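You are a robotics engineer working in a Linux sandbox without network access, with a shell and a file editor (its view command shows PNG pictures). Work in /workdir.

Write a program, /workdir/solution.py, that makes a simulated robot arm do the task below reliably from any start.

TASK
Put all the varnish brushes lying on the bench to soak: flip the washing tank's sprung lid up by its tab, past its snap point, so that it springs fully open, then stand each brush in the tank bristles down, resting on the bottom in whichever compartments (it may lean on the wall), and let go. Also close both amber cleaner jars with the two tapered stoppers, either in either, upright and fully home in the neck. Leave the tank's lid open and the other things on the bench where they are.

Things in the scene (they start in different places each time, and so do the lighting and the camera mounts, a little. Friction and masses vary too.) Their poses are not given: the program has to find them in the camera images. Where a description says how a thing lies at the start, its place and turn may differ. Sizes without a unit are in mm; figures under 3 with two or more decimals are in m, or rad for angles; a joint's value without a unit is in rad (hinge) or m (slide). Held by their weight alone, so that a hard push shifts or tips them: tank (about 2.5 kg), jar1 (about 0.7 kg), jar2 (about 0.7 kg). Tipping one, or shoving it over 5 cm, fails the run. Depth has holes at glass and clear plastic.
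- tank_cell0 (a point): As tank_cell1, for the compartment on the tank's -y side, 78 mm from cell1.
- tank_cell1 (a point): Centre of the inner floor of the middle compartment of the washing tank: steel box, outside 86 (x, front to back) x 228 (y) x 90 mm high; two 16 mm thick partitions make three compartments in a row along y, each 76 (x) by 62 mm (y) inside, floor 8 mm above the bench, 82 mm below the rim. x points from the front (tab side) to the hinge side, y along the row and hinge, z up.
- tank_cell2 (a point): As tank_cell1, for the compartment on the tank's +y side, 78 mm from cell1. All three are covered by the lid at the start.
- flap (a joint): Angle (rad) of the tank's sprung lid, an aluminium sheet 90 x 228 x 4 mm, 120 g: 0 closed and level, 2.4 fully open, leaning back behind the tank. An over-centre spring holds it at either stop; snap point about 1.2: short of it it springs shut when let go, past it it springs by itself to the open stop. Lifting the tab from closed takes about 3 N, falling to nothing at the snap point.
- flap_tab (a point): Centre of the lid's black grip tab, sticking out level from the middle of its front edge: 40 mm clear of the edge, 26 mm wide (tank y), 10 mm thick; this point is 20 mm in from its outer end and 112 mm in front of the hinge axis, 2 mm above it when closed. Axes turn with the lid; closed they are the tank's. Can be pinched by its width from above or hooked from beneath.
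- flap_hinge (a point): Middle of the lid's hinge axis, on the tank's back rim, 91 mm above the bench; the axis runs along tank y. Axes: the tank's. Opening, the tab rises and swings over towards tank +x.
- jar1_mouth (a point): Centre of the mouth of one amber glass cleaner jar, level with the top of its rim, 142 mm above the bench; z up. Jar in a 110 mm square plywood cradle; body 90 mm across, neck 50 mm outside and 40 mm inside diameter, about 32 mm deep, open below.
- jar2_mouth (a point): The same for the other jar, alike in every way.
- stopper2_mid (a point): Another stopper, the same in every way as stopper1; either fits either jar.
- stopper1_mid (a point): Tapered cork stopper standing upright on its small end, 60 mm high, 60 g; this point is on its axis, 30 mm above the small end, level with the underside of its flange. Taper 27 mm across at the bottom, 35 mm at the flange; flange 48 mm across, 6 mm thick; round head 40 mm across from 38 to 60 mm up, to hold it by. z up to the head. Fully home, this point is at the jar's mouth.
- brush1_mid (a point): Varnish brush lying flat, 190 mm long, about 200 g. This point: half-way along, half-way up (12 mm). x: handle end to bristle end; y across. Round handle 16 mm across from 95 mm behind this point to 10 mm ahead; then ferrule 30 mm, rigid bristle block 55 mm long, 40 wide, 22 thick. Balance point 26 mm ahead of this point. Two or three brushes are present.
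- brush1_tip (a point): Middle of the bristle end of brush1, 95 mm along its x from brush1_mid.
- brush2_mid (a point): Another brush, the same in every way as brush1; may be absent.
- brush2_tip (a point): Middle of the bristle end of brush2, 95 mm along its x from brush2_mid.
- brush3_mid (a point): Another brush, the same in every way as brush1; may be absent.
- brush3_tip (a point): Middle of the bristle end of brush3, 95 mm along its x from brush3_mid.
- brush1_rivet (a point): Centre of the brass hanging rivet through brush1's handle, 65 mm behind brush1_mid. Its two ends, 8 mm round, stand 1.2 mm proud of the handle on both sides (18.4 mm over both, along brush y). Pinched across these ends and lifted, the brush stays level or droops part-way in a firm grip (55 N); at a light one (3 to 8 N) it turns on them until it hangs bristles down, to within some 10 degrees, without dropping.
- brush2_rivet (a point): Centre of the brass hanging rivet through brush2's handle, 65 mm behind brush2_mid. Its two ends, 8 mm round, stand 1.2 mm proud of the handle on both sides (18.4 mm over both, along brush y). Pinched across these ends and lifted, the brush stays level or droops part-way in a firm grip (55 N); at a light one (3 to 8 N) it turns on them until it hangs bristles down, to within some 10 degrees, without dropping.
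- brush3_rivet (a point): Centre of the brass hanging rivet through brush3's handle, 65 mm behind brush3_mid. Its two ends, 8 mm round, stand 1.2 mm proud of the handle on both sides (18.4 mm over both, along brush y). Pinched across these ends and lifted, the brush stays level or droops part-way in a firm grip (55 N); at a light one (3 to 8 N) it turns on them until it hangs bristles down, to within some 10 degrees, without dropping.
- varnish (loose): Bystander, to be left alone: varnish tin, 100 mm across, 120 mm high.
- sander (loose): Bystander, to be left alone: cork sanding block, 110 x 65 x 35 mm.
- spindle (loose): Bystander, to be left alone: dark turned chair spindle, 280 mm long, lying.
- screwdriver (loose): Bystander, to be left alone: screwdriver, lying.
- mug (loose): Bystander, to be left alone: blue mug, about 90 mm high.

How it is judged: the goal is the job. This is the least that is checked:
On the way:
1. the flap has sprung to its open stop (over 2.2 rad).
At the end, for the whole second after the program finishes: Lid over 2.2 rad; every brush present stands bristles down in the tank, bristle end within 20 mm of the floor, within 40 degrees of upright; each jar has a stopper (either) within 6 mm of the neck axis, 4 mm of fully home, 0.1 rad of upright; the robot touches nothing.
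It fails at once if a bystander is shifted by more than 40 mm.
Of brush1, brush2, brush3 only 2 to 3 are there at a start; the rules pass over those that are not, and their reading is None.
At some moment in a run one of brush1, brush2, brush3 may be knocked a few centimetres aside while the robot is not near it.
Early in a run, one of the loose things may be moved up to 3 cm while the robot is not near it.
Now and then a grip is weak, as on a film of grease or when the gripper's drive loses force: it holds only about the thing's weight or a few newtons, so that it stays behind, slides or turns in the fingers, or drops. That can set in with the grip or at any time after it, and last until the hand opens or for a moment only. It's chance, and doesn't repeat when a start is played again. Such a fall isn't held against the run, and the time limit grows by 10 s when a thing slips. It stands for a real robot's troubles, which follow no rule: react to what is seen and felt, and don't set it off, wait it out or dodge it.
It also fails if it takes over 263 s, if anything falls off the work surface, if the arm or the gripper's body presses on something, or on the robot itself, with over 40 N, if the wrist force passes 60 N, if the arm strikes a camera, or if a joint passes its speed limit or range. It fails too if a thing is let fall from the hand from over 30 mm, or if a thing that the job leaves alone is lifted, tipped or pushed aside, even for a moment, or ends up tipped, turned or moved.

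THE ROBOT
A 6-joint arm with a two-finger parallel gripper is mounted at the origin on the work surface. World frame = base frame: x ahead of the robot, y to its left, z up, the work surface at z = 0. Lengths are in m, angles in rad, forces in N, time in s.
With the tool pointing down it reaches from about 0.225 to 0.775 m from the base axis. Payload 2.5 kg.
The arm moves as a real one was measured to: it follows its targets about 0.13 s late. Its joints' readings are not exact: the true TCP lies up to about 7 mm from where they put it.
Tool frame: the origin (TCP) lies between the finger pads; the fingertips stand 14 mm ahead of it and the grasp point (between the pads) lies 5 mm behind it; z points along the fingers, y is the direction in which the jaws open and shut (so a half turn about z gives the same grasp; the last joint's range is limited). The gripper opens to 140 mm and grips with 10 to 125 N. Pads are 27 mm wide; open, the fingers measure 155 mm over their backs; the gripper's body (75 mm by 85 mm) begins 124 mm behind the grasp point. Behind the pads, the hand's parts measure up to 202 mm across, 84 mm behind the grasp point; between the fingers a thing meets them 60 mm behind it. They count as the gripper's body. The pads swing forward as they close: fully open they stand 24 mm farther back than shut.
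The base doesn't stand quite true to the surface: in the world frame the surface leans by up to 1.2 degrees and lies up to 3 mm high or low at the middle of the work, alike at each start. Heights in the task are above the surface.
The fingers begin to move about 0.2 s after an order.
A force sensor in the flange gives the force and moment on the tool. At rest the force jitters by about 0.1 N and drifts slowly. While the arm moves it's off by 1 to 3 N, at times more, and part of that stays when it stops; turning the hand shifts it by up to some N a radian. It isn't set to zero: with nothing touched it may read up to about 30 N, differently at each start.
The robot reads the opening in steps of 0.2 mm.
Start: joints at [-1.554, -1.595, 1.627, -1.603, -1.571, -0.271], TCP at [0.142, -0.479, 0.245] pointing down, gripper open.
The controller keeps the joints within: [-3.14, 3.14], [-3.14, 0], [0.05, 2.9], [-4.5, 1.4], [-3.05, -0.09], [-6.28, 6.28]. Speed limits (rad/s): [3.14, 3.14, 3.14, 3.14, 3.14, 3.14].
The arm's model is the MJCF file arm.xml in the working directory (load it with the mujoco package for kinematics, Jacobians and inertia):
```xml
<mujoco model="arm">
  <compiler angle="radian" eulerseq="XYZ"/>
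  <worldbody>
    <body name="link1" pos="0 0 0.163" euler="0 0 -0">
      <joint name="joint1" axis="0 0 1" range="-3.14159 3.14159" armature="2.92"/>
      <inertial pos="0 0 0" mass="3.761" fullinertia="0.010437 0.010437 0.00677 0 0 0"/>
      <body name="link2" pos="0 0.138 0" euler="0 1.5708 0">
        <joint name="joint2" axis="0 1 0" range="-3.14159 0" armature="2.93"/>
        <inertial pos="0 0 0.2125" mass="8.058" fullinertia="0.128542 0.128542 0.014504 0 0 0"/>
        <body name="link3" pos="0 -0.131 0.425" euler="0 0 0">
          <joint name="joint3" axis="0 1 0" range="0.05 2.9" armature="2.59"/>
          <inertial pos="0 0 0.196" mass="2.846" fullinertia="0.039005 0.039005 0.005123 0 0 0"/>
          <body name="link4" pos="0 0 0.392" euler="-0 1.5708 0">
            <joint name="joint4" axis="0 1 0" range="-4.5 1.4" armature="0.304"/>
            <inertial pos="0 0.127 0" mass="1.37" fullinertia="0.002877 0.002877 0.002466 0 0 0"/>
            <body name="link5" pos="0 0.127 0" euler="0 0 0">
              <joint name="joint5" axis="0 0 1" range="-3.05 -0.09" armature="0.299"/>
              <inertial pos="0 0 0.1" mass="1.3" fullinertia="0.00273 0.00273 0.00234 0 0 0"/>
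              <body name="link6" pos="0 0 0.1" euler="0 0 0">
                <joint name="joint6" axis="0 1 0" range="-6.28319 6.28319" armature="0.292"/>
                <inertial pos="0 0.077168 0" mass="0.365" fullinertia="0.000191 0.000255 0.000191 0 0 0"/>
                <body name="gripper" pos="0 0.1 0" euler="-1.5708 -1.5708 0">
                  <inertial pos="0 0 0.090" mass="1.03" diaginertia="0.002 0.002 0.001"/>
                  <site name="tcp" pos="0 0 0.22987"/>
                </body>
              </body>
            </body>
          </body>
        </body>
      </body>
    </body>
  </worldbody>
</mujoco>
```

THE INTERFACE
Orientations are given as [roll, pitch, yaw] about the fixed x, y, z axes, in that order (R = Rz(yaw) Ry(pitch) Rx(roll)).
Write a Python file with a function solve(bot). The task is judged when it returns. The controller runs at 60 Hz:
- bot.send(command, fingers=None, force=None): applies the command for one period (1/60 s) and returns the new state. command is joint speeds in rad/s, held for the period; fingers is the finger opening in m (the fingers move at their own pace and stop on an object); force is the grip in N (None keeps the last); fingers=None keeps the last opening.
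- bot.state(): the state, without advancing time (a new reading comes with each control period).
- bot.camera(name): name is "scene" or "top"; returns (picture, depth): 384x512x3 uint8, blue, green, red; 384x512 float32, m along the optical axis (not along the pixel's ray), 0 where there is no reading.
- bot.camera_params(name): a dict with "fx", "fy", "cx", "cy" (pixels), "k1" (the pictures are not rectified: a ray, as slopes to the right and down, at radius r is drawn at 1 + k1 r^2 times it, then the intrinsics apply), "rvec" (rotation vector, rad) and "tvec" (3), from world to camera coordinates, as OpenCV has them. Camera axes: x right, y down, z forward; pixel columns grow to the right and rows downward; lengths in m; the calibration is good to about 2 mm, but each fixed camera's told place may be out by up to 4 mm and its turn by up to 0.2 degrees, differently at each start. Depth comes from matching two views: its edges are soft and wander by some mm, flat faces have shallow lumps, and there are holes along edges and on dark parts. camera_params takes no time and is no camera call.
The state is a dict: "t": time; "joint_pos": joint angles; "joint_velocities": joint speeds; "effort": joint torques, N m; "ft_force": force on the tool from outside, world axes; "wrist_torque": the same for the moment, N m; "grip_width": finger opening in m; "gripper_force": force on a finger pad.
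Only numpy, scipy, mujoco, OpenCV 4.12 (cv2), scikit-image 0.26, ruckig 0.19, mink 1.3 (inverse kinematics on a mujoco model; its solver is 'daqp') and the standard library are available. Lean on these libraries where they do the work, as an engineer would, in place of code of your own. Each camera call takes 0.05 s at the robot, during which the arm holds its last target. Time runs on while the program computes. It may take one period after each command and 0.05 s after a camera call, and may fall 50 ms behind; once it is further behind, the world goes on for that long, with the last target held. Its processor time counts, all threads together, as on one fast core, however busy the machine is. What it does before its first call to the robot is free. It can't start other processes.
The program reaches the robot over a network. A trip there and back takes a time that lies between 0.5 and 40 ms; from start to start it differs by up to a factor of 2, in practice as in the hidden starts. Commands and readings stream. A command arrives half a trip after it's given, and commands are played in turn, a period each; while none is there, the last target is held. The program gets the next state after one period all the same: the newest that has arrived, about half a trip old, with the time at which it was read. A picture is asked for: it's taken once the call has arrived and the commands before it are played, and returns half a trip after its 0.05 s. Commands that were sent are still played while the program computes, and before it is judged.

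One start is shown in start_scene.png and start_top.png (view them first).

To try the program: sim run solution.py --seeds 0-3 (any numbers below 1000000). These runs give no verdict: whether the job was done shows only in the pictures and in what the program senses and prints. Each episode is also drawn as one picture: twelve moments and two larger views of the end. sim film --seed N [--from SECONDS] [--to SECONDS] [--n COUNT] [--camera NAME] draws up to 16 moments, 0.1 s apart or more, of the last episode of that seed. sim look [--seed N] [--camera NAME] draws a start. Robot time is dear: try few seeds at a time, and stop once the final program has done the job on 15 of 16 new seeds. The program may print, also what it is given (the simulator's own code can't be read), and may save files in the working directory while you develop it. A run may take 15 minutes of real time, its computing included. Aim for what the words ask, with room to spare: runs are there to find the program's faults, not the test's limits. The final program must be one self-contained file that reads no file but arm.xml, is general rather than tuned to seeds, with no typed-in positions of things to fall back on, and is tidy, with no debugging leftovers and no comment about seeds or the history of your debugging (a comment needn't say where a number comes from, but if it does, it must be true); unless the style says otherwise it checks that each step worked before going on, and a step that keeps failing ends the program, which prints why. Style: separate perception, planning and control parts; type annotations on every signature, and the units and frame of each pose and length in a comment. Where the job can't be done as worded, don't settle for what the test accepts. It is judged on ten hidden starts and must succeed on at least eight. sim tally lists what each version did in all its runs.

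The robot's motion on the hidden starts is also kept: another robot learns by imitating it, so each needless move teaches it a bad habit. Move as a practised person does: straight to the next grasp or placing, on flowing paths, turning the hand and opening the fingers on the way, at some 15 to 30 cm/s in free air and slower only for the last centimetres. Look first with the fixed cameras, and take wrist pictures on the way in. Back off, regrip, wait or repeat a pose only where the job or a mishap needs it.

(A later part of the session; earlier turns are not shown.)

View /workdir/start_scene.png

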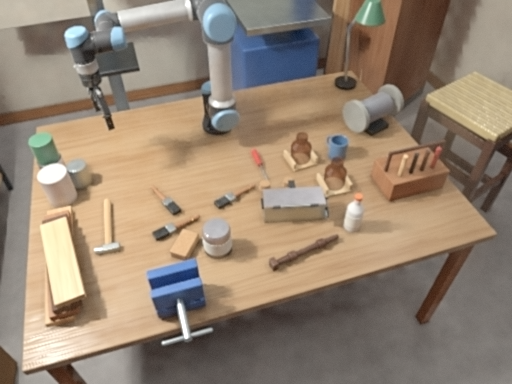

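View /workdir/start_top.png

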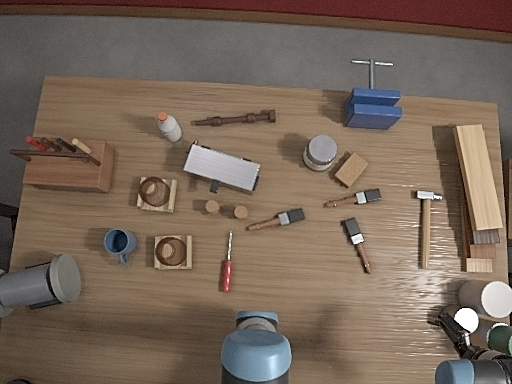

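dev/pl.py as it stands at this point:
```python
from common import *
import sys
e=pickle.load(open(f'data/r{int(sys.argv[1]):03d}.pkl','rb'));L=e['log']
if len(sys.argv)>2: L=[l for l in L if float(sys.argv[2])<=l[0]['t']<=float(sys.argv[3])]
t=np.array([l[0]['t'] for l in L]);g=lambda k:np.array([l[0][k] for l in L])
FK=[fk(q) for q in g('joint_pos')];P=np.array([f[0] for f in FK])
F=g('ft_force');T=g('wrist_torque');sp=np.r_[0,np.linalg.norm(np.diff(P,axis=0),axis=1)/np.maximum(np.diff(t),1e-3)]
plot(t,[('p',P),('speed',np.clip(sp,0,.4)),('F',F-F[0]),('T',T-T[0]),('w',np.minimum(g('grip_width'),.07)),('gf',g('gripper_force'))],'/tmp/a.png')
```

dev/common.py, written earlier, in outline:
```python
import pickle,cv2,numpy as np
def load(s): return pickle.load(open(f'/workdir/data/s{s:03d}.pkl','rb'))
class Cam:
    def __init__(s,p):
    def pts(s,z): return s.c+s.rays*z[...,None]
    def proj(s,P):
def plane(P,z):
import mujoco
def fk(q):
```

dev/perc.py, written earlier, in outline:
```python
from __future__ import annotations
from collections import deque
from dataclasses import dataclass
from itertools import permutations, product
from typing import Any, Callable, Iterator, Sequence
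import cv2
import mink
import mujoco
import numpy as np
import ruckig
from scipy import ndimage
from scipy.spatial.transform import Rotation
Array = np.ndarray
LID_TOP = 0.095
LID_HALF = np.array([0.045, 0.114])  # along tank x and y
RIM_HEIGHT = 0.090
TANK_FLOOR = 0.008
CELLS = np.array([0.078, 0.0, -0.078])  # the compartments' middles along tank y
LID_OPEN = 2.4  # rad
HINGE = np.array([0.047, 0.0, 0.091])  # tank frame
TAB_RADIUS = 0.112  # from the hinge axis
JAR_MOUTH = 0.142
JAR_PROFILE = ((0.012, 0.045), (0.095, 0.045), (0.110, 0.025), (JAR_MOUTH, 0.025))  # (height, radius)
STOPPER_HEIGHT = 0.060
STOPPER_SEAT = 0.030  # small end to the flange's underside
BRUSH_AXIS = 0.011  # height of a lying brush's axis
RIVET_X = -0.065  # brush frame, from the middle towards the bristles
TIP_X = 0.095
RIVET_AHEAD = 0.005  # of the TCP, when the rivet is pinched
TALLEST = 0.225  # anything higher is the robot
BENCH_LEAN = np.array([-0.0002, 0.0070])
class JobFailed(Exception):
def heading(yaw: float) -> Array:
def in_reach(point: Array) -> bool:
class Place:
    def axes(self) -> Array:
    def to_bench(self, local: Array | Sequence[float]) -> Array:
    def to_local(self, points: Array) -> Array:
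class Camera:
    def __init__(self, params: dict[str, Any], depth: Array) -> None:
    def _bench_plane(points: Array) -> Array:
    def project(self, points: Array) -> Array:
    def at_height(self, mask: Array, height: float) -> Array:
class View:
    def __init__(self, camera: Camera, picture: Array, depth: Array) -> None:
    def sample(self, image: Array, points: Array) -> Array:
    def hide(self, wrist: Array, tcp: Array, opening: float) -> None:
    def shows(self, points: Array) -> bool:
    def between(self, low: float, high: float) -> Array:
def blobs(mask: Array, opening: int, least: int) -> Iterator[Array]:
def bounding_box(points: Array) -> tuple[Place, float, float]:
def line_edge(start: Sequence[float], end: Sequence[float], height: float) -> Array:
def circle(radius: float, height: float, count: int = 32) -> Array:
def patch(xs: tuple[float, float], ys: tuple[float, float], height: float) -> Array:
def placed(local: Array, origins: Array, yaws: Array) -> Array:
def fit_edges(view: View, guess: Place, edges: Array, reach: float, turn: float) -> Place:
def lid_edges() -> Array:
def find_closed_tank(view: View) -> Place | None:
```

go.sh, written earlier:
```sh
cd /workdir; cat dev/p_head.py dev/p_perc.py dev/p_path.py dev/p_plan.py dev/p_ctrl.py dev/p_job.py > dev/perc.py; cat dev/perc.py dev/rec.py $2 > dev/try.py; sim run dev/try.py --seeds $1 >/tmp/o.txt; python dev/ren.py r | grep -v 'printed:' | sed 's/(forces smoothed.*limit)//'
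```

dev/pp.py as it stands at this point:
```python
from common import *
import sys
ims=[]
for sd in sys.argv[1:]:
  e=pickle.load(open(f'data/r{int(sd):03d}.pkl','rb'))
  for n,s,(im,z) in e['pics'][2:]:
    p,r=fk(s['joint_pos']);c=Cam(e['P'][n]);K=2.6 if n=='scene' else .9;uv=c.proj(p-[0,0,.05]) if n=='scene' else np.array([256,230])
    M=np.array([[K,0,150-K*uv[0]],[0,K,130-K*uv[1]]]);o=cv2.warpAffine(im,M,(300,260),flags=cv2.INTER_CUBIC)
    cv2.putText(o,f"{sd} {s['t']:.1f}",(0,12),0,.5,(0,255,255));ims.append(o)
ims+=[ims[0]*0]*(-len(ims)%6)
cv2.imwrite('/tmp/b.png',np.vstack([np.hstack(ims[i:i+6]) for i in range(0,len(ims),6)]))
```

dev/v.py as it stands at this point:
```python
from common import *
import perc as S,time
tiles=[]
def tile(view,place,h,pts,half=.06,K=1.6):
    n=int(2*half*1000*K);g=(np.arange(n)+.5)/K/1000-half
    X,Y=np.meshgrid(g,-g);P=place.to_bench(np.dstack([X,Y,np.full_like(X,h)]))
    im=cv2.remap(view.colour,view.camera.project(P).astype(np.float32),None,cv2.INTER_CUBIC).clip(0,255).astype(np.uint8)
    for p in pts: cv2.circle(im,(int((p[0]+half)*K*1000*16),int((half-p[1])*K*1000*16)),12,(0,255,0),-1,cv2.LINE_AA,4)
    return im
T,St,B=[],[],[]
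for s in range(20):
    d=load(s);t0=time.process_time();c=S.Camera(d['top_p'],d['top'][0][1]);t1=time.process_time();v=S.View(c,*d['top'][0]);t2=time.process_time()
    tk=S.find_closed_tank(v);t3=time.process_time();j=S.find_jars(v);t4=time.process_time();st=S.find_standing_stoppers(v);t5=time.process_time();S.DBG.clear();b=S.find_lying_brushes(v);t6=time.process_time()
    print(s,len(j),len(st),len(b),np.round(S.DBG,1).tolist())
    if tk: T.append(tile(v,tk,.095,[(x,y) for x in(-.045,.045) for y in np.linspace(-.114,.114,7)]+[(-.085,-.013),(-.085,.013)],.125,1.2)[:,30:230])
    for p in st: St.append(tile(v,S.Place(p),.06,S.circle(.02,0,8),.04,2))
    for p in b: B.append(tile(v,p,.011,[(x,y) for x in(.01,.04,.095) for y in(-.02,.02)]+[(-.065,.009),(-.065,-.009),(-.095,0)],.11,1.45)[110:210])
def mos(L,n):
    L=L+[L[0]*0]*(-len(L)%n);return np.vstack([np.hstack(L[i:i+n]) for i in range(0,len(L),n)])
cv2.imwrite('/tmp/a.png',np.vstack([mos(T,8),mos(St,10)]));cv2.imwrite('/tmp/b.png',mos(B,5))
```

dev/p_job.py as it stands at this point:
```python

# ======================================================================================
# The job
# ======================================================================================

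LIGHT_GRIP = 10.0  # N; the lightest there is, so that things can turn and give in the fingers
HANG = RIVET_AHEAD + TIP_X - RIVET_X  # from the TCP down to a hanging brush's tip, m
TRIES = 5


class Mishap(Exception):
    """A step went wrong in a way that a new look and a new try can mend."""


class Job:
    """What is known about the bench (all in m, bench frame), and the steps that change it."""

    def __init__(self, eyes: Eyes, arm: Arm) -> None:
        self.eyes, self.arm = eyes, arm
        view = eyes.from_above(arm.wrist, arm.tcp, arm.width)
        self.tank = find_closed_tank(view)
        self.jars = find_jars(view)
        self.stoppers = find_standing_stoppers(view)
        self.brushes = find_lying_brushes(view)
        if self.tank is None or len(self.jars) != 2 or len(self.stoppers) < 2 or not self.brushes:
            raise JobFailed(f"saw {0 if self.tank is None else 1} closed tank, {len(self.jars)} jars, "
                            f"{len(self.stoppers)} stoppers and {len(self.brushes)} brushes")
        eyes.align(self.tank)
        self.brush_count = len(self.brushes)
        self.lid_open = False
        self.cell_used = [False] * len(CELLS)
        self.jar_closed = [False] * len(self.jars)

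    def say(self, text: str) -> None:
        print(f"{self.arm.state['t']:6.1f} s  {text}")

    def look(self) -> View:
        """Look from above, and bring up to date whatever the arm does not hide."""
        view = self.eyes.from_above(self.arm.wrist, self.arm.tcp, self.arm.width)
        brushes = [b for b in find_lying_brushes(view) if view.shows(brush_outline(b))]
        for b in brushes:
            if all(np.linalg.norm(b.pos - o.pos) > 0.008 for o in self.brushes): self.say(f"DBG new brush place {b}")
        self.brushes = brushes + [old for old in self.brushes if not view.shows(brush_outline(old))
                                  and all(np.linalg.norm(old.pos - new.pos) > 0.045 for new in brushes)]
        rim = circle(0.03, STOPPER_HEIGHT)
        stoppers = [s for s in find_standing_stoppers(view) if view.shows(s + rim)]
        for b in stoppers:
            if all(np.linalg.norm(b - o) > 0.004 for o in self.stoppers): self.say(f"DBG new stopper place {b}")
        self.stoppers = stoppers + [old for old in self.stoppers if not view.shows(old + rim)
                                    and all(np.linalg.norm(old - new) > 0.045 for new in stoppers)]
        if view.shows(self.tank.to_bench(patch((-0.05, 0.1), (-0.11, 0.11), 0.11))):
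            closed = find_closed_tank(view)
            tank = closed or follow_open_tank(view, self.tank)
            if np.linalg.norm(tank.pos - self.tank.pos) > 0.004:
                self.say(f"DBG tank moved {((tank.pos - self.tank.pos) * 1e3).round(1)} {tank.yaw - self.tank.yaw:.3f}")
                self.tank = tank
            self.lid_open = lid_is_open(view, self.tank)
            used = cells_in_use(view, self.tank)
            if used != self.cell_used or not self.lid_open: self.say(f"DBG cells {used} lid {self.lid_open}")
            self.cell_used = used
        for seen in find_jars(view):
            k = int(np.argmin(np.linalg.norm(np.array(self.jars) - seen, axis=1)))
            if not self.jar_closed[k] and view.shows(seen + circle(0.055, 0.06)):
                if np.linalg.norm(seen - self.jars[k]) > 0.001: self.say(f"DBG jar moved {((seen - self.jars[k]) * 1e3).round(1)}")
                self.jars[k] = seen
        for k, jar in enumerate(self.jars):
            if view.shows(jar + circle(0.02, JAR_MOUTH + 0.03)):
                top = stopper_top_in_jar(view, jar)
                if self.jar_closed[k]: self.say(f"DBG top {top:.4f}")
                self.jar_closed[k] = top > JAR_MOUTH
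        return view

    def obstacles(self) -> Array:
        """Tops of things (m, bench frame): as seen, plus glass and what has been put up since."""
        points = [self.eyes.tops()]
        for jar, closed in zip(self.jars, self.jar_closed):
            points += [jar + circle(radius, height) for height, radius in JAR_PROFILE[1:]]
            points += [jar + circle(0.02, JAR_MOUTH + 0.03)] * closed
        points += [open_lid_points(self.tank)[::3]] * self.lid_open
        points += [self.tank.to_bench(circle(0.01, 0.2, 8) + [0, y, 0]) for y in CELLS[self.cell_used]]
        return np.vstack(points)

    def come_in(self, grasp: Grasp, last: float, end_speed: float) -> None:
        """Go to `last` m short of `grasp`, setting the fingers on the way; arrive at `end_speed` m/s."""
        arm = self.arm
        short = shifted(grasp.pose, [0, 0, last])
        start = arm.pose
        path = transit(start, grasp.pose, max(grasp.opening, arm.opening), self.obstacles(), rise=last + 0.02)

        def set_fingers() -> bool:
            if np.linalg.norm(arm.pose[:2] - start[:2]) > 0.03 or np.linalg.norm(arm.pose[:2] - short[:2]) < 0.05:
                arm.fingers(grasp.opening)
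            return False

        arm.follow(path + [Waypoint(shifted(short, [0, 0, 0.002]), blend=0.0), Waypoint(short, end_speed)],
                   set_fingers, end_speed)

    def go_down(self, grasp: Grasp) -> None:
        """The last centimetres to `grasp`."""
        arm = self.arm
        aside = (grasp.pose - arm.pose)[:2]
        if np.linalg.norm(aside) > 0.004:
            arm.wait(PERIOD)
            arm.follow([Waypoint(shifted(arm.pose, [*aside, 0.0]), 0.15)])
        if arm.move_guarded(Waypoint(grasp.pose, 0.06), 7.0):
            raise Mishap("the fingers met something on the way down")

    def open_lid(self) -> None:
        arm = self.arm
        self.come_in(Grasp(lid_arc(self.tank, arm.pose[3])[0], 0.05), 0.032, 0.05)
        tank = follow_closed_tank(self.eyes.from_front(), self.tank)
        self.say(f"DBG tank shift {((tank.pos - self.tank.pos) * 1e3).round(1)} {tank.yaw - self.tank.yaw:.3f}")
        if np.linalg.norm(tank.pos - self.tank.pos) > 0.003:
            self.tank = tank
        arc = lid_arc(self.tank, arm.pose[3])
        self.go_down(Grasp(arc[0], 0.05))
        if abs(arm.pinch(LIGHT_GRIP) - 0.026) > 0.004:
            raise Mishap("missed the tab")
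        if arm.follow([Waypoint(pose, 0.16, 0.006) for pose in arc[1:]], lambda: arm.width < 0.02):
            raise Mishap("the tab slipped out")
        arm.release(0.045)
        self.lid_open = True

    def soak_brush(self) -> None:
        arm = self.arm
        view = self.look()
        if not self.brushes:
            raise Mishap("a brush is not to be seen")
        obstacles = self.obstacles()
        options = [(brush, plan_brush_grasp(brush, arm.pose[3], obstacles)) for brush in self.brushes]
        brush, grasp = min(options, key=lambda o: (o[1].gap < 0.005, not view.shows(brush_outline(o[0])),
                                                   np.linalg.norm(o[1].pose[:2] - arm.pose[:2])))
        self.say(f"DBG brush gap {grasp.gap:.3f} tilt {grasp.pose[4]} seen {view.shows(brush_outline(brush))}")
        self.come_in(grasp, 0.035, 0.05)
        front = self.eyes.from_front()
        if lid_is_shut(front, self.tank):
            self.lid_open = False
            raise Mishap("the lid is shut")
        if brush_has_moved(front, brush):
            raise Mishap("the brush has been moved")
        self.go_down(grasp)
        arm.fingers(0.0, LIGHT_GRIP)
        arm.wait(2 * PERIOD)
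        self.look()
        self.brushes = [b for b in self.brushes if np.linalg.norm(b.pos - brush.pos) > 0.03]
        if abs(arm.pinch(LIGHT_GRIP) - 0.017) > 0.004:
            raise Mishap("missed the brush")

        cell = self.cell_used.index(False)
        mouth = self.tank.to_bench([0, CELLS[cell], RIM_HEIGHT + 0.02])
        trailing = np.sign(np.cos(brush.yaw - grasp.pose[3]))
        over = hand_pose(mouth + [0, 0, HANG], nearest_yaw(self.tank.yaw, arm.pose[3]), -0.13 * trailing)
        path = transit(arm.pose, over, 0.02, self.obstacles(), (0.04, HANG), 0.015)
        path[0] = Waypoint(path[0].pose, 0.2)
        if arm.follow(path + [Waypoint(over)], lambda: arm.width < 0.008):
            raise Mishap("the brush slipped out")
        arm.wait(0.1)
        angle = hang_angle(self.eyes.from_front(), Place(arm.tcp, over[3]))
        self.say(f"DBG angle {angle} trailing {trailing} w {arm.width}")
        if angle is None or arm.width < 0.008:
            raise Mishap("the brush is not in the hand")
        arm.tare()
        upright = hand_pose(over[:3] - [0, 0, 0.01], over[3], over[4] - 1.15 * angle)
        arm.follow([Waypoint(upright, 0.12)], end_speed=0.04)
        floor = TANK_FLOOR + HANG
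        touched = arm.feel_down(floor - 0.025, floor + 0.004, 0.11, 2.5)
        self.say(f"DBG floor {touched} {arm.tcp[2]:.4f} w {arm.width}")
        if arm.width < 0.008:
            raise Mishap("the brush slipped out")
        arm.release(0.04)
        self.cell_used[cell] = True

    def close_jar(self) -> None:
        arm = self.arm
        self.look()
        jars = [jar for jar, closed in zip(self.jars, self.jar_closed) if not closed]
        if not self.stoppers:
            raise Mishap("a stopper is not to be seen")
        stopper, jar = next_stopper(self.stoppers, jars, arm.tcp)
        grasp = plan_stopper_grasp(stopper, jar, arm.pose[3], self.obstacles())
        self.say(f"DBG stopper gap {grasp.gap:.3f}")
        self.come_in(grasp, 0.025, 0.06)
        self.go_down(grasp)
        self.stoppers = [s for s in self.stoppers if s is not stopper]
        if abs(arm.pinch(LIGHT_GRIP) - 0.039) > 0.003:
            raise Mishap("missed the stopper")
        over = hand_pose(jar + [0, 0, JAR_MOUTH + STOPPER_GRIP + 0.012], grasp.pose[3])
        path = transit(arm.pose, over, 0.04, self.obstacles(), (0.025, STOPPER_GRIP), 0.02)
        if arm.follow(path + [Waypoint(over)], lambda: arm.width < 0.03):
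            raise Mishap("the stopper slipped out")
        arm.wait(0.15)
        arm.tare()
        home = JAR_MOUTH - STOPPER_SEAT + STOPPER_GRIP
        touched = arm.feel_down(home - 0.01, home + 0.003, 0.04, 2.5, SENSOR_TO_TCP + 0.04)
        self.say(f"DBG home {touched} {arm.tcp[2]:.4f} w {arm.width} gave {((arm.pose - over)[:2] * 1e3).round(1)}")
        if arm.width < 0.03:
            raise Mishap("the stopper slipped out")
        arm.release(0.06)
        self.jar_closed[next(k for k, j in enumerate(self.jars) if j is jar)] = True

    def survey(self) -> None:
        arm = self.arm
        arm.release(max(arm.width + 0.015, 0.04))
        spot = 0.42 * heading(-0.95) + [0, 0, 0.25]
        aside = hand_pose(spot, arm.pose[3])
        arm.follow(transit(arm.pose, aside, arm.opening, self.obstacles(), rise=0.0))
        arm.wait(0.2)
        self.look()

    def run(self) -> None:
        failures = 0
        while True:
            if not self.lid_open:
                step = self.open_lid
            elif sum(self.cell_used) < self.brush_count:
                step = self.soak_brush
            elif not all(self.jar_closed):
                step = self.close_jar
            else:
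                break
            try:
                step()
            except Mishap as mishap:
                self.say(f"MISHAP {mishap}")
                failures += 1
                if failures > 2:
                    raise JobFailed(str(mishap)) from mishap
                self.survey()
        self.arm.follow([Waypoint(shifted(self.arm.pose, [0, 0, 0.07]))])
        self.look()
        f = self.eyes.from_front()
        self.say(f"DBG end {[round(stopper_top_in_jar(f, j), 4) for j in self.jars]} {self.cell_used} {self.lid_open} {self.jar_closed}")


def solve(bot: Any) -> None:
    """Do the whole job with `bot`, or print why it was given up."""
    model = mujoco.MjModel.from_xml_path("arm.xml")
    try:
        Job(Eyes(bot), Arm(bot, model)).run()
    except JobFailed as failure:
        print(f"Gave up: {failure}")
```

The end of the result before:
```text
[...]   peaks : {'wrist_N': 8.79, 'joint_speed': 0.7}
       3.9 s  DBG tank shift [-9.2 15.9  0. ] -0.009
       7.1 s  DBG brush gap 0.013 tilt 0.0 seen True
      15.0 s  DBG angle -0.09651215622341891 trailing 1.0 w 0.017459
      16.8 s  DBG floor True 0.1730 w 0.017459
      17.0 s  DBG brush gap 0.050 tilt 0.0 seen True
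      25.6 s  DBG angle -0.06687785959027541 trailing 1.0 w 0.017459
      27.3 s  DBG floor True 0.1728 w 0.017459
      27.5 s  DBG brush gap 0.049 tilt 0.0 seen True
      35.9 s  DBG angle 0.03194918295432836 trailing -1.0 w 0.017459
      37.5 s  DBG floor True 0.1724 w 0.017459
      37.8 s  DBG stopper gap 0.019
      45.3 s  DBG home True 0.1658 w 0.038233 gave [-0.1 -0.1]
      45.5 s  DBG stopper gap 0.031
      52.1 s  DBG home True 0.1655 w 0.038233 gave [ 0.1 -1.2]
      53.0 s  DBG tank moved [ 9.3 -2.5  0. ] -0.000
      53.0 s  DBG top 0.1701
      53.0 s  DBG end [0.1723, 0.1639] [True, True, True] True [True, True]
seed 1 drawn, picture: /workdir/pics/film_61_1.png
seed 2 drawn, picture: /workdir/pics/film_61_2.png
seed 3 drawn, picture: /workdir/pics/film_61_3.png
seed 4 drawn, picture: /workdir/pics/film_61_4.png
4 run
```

```bash
cd /workdir; python dev/pl.py 1 0 34; cat > dev/endv.py <<'E'
from common import *
import perc as S,sys
T=[]
for sd in sys.argv[1:]:
    e=pickle.load(open(f'data/r{int(sd):03d}.pkl','rb'));cam=S.Camera(e['P']['top'],e['pics'][0][2][1]);tk=S.find_closed_tank(S.View(cam,*e['pics'][0][2]))
    n,s,pic=[p for p in e['pics'] if p[0]=='top'][-1];v=S.View(cam,*pic)
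    g=np.arange(-.16,.16,.0008);X,Y=np.meshgrid(-g,-g,indexing='ij');P=tk.to_bench(np.dstack([X,Y,np.full_like(X,.09)]))
    a=cv2.remap(pic[0],cam.project(P).astype(np.float32),None,cv2.INTER_CUBIC)[40:340]
    n,s,pic=[p for p in e['pics'] if p[0]=='scene'][-1];u,w=Cam(e['P']['scene']).proj(tk.pos*[1,0,0]+[-.08,.2,.1]).astype(int)
    b=cv2.resize(pic[0][w-55:w+45,u-80:u+80],(400,250),interpolation=cv2.INTER_CUBIC);cv2.putText(a,sd,(5,20),0,.7,(0,255,255),2);T.append(np.vstack([a,b]))
T+=[T[0]*0]*(-len(T)%4)
cv2.imwrite('/tmp/b.png',np.vstack([np.hstack(T[i:i+4]) for i in range(0,len(T),4)]))
E
python dev/endv.py 1 2 3 4
```

View /tmp/a.png

View /tmp/b.png

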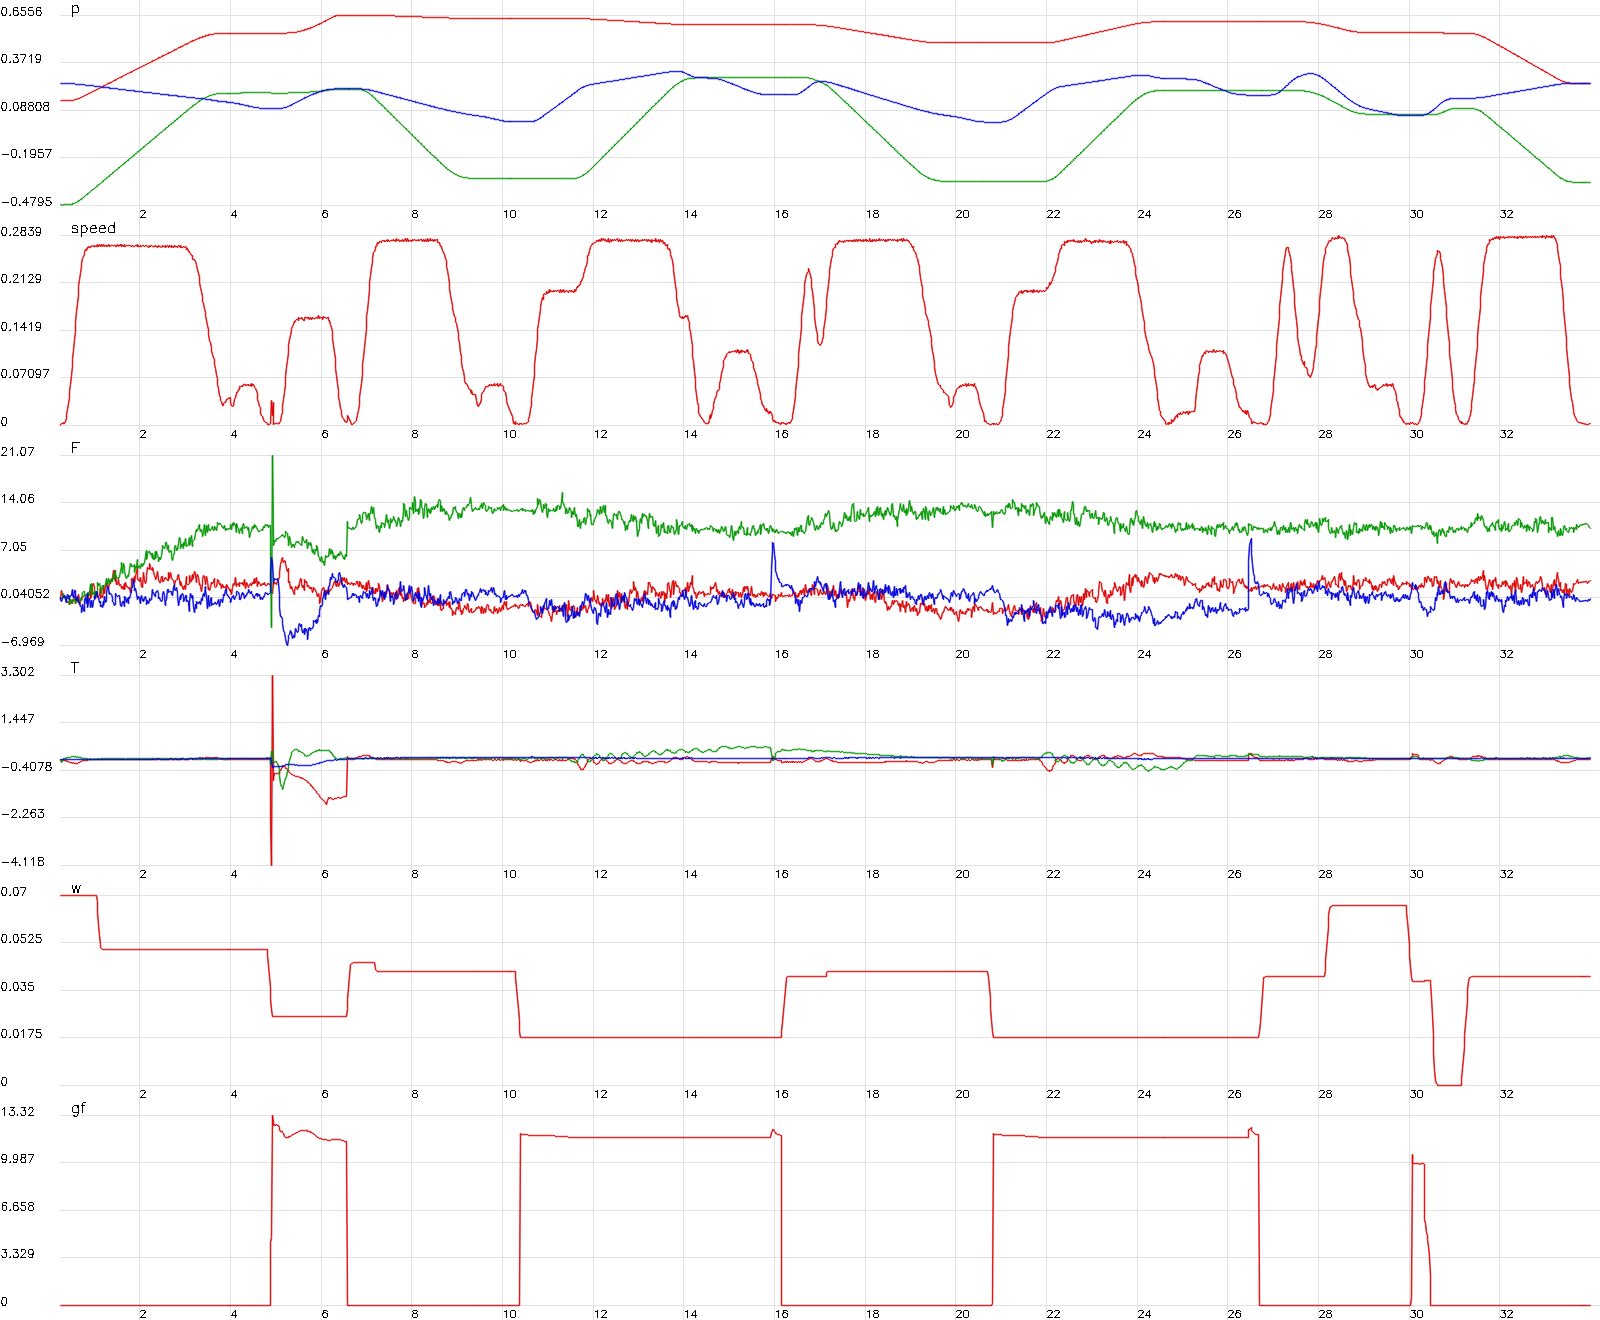

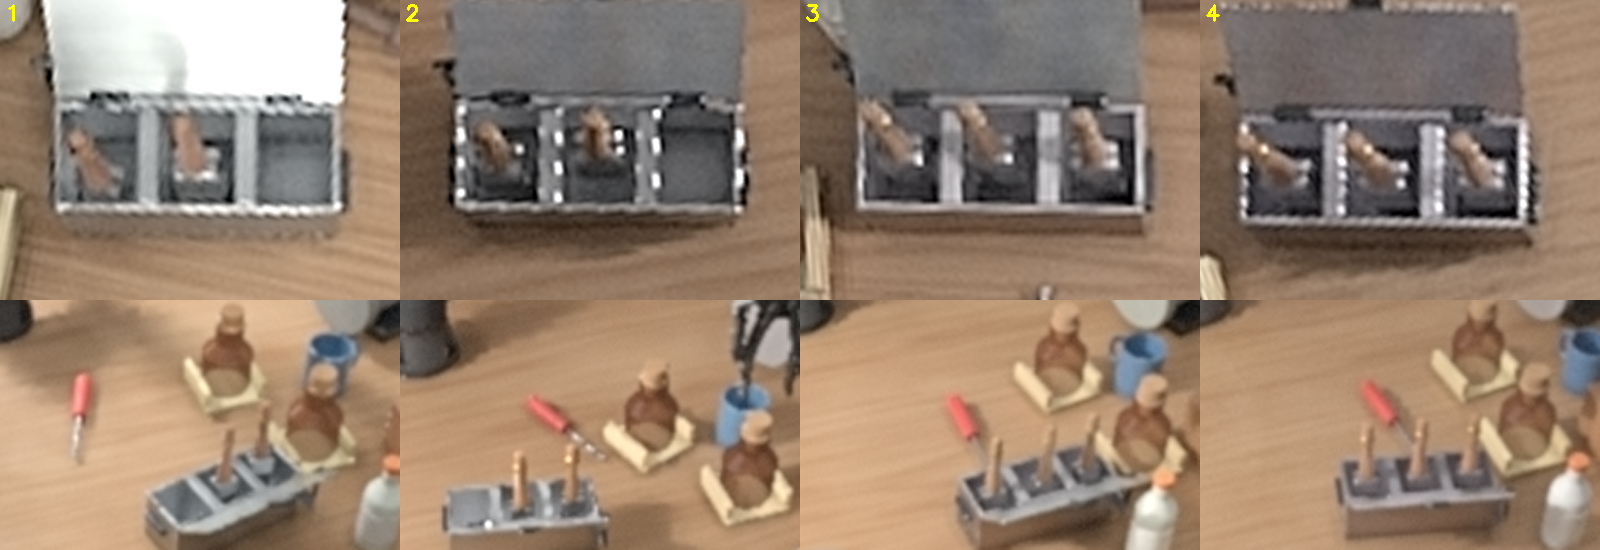

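```bash
cd /workdir; python - <<'E'
s=open('dev/p_job.py').read()
s=s.replace("if np.linalg.norm(tank.pos - self.tank.pos) > 0.004:","if np.linalg.norm(tank.pos - self.tank.pos) > 0.004 and not any(self.cell_used):").replace("-0.13 * trailing","-0.11 * trailing")
open('dev/p_job.py','w').write(s)
E
bash dev/go.sh 5-16 | grep -v -e drawn -e 'DBG top' -e 'stopper gap'
```

```text
seed 5: ran (51.43 s, 0.24 s of it while the program computed)
  peaks : {'wrist_N': 10.2, 'joint_speed': 0.28}
       3.5 s  DBG tank shift [ 1.1 -1.5  0. ] 0.020
       6.2 s  DBG brush gap 0.050 tilt 0.0 seen True
      14.2 s  DBG angle -0.1372860445888472 trailing 1.0 w 0.017459
      16.1 s  DBG floor True 0.1728 w 0.017459
      16.4 s  DBG brush gap 0.028 tilt 0.0 seen True
      23.6 s  DBG angle -0.11989509470203318 trailing -1.0 w 0.017459
      25.5 s  DBG floor True 0.1727 w 0.017459
      25.7 s  DBG brush gap 0.039 tilt 0.0 seen True
      33.1 s  DBG angle -0.014684004076261397 trailing -1.0 w 0.017459
      34.7 s  DBG floor True 0.1729 w 0.017459
      42.0 s  DBG home True 0.1654 w 0.038233 gave [-0. -0.]
      49.0 s  DBG home True 0.1684 w 0.038233 gave [-0.1 -0. ]
      49.9 s  DBG end [0.1691, 0.1545] [True, True, True] True [True, True]
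seed 6: ran (52.23 s, 0.26 s of it while the program computed)
  peaks : {'wrist_N': 8.83, 'joint_speed': 0.35}
       3.4 s  DBG tank shift [-0.1  0.   0. ] -0.002
       6.1 s  DBG brush gap 0.034 tilt 0.0 seen True
      13.6 s  DBG angle 0.07589016827236636 trailing -1.0 w 0.017459
      15.4 s  DBG floor True 0.1729 w 0.017459
      15.6 s  DBG brush gap 0.047 tilt 0.0 seen True
      24.5 s  DBG angle -0.18932508152618957 trailing 1.0 w 0.017459
      26.6 s  DBG floor True 0.1729 w 0.017459
      26.8 s  DBG brush gap 0.010 tilt 0.0 seen False
      33.0 s  DBG angle -0.04729452767213668 trailing 1.0 w 0.017459
      34.5 s  DBG floor True 0.1735 w 0.017459
      41.8 s  DBG home True 0.1655 w 0.038233 gave [ 0.6 -1.8]
      49.8 s  DBG home True 0.1658 w 0.038233 gave [ 0.3 -3. ]
      50.7 s  DBG end [0.1722, 0.1655] [True, True, True] True [True, True]
seed 7: ran (47.13 s, 0.28 s of it while the program computed)
  peaks : {'wrist_N': 8.64, 'joint_speed': 0.3}
       3.7 s  DBG tank shift [-0.4  0.   0. ] -0.007
       6.3 s  DBG brush gap 0.050 tilt 0.0 seen True
      14.1 s  DBG angle -0.06462018632718983 trailing 1.0 w 0.017459
      15.8 s  DBG floor True 0.1730 w 0.017459
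      16.0 s  DBG brush gap 0.034 tilt 0.0 seen False
      20.4 s  MISHAP the brush slipped out
      22.9 s  DBG new brush place Place(pos=array([ 0.55832465, -0.0473087 ,  0.011     ]), yaw=np.float64(5.5910493839206445))
      22.9 s  DBG brush gap 0.030 tilt 0.0 seen True
      29.2 s  DBG angle -0.13854520263627582 trailing 1.0 w 0.017459
      31.0 s  DBG floor True 0.1731 w 0.017459
      37.8 s  DBG home True 0.1655 w 0.038233 gave [-0. -0.]
      44.7 s  DBG home True 0.1656 w 0.038233 gave [ 0. -0.]
      45.6 s  DBG end [0.1714, 0.1697] [True, True, False] True [True, True]
seed 8: ran (43.12 s, 0.2 s of it while the program computed)
  peaks : {'wrist_N': 9.99, 'joint_speed': 0.36}
       3.7 s  DBG tank shift [-0.2 -0.1  0. ] -0.002
       6.4 s  DBG brush gap 0.047 tilt 0.0 seen True
      14.2 s  DBG angle 0.04410933310419119 trailing -1.0 w 0.017459
      15.8 s  DBG floor True 0.1735 w 0.017459
      16.1 s  DBG brush gap 0.031 tilt 0.0 seen True
      24.8 s  DBG angle 0.048170709414108934 trailing 1.0 w 0.017459
      26.4 s  DBG floor True 0.1732 w 0.017459
      33.8 s  DBG home True 0.1652 w 0.038233 gave [-0. -0.]
      40.7 s  DBG home True 0.1655 w 0.038233 gave [-0. -0.]
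      41.6 s  DBG new brush place Place(pos=array([0.64767928, 0.08503732, 0.011     ]), yaw=np.float64(5.479599497956928))
      41.6 s  DBG end [0.1002, 0.1753] [True, True, False] True [True, True]
seed 9: ran (49.51 s, 0.23 s of it while the program computed)
  peaks : {'wrist_N': 8.44, 'joint_speed': 0.41}
       3.7 s  DBG tank shift [ 0.6 -0.4  0. ] 0.000
       6.3 s  DBG brush gap 0.019 tilt 0.0 seen True
      13.7 s  DBG angle -0.026812793118681684 trailing -1.0 w 0.017459
      15.2 s  DBG floor True 0.1737 w 0.017459
      15.4 s  DBG brush gap 0.015 tilt 0.0 seen True
      21.8 s  DBG angle -0.07010967039808519 trailing -1.0 w 0.017459
      23.4 s  DBG floor True 0.1743 w 0.017459
      23.6 s  DBG brush gap 0.050 tilt 0.0 seen True
      31.8 s  DBG angle 0.00508191947422683 trailing 1.0 w 0.017459
      33.3 s  DBG floor True 0.1728 w 0.017459
      40.3 s  DBG home True 0.1658 w 0.038233 gave [ 0.1 -0.1]
      47.1 s  DBG home True 0.1658 w 0.038233 gave [ 0.3 -0.6]
      48.0 s  DBG end [0.1723, 0.1661] [True, True, True] True [True, True]
seed 10: ran (40.47 s, 0.17 s of it while the program computed)
  peaks : {'wrist_N': 14.14, 'joint_speed': 0.35}
       3.5 s  DBG tank shift [0.5 0.2 0. ] -0.010
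       6.1 s  DBG brush gap 0.040 tilt 0.0 seen True
       9.1 s  DBG tank moved [ 1.5 -3.9  0. ] 0.002
      12.8 s  DBG angle -0.008407798468981409 trailing 1.0 w 0.017459
      14.3 s  DBG floor True 0.1732 w 0.017459
      14.5 s  DBG brush gap 0.031 tilt 0.0 seen True
      22.6 s  DBG angle 0.020837352609586843 trailing -1.0 w 0.017459
      23.9 s  DBG floor True 0.1787 w 0.017238
      31.2 s  DBG home True 0.1658 w 0.038233 gave [-0.  0.]
      38.1 s  DBG home True 0.1685 w 0.038233 gave [-0.  0.]
      39.0 s  DBG end [0.1769, 0.1287] [True, True, False] True [True, True]
seed 11: ran (47.89 s, 0.17 s of it while the program computed)
  peaks : {'wrist_N': 9.37, 'joint_speed': 0.34}
       3.5 s  DBG tank shift [-0.1  0.1  0. ] 0.000
       6.2 s  DBG brush gap 0.044 tilt 0.0 seen True
      12.9 s  DBG angle -0.09728262872057077 trailing 1.0 w 0.017459
      14.7 s  DBG floor True 0.1731 w 0.017459
      14.9 s  DBG brush gap 0.047 tilt 0.0 seen True
      21.6 s  DBG angle 0.0943761253980343 trailing 1.0 w 0.017459
      23.3 s  DBG floor True 0.1730 w 0.017459
      23.6 s  DBG brush gap 0.050 tilt 0.0 seen False
      30.6 s  DBG angle -0.05932632388971486 trailing -1.0 w 0.017459
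      32.3 s  DBG floor True 0.1733 w 0.017459
      39.2 s  DBG home True 0.1655 w 0.038233 gave [-0. -0.]
      45.5 s  DBG home True 0.1714 w 0.038012000000000004 gave [-0.  -0.6]
      46.4 s  DBG end [0.1685, 0.1709] [True, True, True] True [True, True]
seed 12: ran (41.73 s, 0.16 s of it while the program computed)
  peaks : {'wrist_N': 11.26, 'joint_speed': 0.35}
       3.5 s  DBG tank shift [ 0.9 -1.4  0. ] -0.002
       6.2 s  DBG brush gap 0.050 tilt 0.0 seen True
      12.9 s  DBG angle 0.017726466675213822 trailing -1.0 w 0.017459
      14.4 s  DBG floor True 0.1733 w 0.017459
      14.6 s  DBG brush gap 0.038 tilt 0.0 seen True
      23.4 s  DBG angle 0.04215905185629363 trailing -1.0 w 0.017459
      25.0 s  DBG floor True 0.1727 w 0.017459
      32.5 s  DBG home True 0.1631 w 0.038233 gave [0.1 0. ]
      39.4 s  DBG home True 0.1654 w 0.038233 gave [-0. -0.]
      40.3 s  DBG end [0.169, 0.1624] [True, True, False] True [True, True]
seed 13: ran (55.18 s, 0.21 s of it while the program computed)
  peaks : {'wrist_N': 8.42, 'joint_speed': 0.28}
       3.6 s  DBG tank shift [ 0.9 -0.5  0. ] 0.003
       6.3 s  DBG brush gap 0.049 tilt 0.0 seen True
      10.3 s  MISHAP the brush slipped out
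      12.6 s  DBG new brush place Place(pos=array([ 0.55402489, -0.24450892,  0.011     ]), yaw=np.float64(2.8376885505844225))
      12.6 s  DBG brush gap 0.044 tilt 0.0 seen True
      19.5 s  DBG angle -0.036174657380829194 trailing -1.0 w 0.017459
      21.1 s  DBG floor True 0.1731 w 0.017459
      21.3 s  DBG brush gap 0.050 tilt 0.0 seen True
      28.5 s  DBG angle -0.03250607086525273 trailing -1.0 w 0.017459
      30.1 s  DBG floor True 0.1729 w 0.017459
      30.3 s  DBG brush gap 0.024 tilt 0.0 seen False
      36.9 s  DBG angle 0.02310206535263276 trailing -1.0 w 0.017459
      38.5 s  DBG floor True 0.1732 w 0.017459
      46.2 s  DBG home True 0.1655 w 0.038233 gave [ 0. -0.]
      52.8 s  DBG home True 0.1656 w 0.038233 gave [ 0. -0.]
      53.7 s  DBG end [0.1617, 0.1695] [True, True, True] True [True, True]
seed 14: ran (59.11 s, 0.33 s of it while the program computed)
  peaks : {'wrist_N': 8.48, 'joint_speed': 0.29}
       3.6 s  DBG tank shift [ 0.7 -0.5  0. ] -0.001
       6.3 s  DBG brush gap 0.043 tilt 0.0 seen True
       9.4 s  DBG tank moved [0.6 4.5 0. ] -0.011
      10.5 s  MISHAP the brush slipped out
      12.3 s  DBG new brush place Place(pos=array([ 0.50256792, -0.24660022,  0.011     ]), yaw=np.float64(6.134961007146927))
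      12.3 s  DBG brush gap 0.050 tilt 0.0 seen True
      18.8 s  DBG angle -0.03816710700295696 trailing 1.0 w 0.017459
      20.4 s  DBG floor True 0.1732 w 0.017459
      20.6 s  DBG brush gap 0.028 tilt 0.0 seen True
      25.0 s  MISHAP the brush slipped out
      27.7 s  DBG new brush place Place(pos=array([0.66155273, 0.0473056 , 0.011     ]), yaw=np.float64(0.9511645250794275))
      27.7 s  DBG new brush place Place(pos=array([ 0.60261439, -0.10119479,  0.011     ]), yaw=np.float64(3.0977545992625504))
      27.7 s  DBG brush gap 0.050 tilt 0.0 seen True
      30.3 s  DBG new brush place Place(pos=array([0.65888903, 0.04831157, 0.011     ]), yaw=np.float64(5.755196547170721))
      33.8 s  DBG angle -0.10703691106541044 trailing 1.0 w 0.017459
      35.5 s  DBG floor True 0.1732 w 0.017459
      35.8 s  DBG brush gap 0.022 tilt 0.0 seen False
      41.7 s  DBG angle 0.05842997562602448 trailing -1.0 w 0.017459
      43.3 s  DBG floor True 0.1734 w 0.017459
      50.0 s  DBG home True 0.1658 w 0.038233 gave [ 0.5 -3.3]
      56.7 s  DBG home True 0.1658 w 0.038233 gave [ 1.4 -3.4]
      57.6 s  DBG end [0.1714, 0.0] [True, True, True] True [True, True]
seed 15: ran (50.31 s, 0.24 s of it while the program computed)
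  peaks : {'wrist_N': 10.37, 'joint_speed': 0.42}
       3.8 s  DBG tank shift [-0.6 -0.3  0. ] -0.013
       6.4 s  DBG brush gap 0.050 tilt 0.0 seen True
      13.6 s  DBG angle -0.1619042605340912 trailing -1.0 w 0.017459
      15.5 s  DBG floor True 0.1747 w 0.017459
      15.7 s  DBG brush gap 0.014 tilt 0.0 seen True
      22.2 s  DBG angle -0.02029071110269023 trailing 1.0 w 0.017459
      23.8 s  DBG floor True 0.1735 w 0.017459
      24.0 s  DBG brush gap 0.050 tilt 0.0 seen True
      31.8 s  DBG angle 0.11059551498919186 trailing 1.0 w 0.017459
      33.5 s  DBG floor True 0.1739 w 0.017459
      40.4 s  DBG home True 0.1654 w 0.038233 gave [-0.  0.]
      47.9 s  DBG home True 0.1655 w 0.038233 gave [-0. -0.]
      48.8 s  DBG end [0.1643, 0.168] [True, True, True] True [True, True]
seed 16: ran (54.11 s, 0.23 s of it while the program computed)
  peaks : {'wrist_N': 12.3, 'joint_speed': 0.4}
       3.9 s  DBG tank shift [ 1.4 29.6  0. ] -0.020
       7.2 s  DBG brush gap 0.024 tilt 0.0 seen True
      14.8 s  DBG angle -0.11135955547526805 trailing 1.0 w 0.017459
      16.7 s  DBG floor True 0.1730 w 0.017459
      16.9 s  DBG brush gap 0.032 tilt 0.0 seen True
      25.4 s  DBG angle -0.13822912725010378 trailing 1.0 w 0.017459
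      27.3 s  DBG floor True 0.1731 w 0.017459
      27.6 s  DBG brush gap 0.045 tilt 0.0 seen True
      35.8 s  DBG angle 0.047612757760634006 trailing -1.0 w 0.017459
      37.4 s  DBG floor True 0.1728 w 0.017459
      45.0 s  DBG home True 0.1652 w 0.038233 gave [-0. -0.]
      51.7 s  DBG home True 0.1655 w 0.038233 gave [-0. -0.]
      52.6 s  DBG end [0.1651, 0.1691] [True, True, True] True [True, True]
12 run
```

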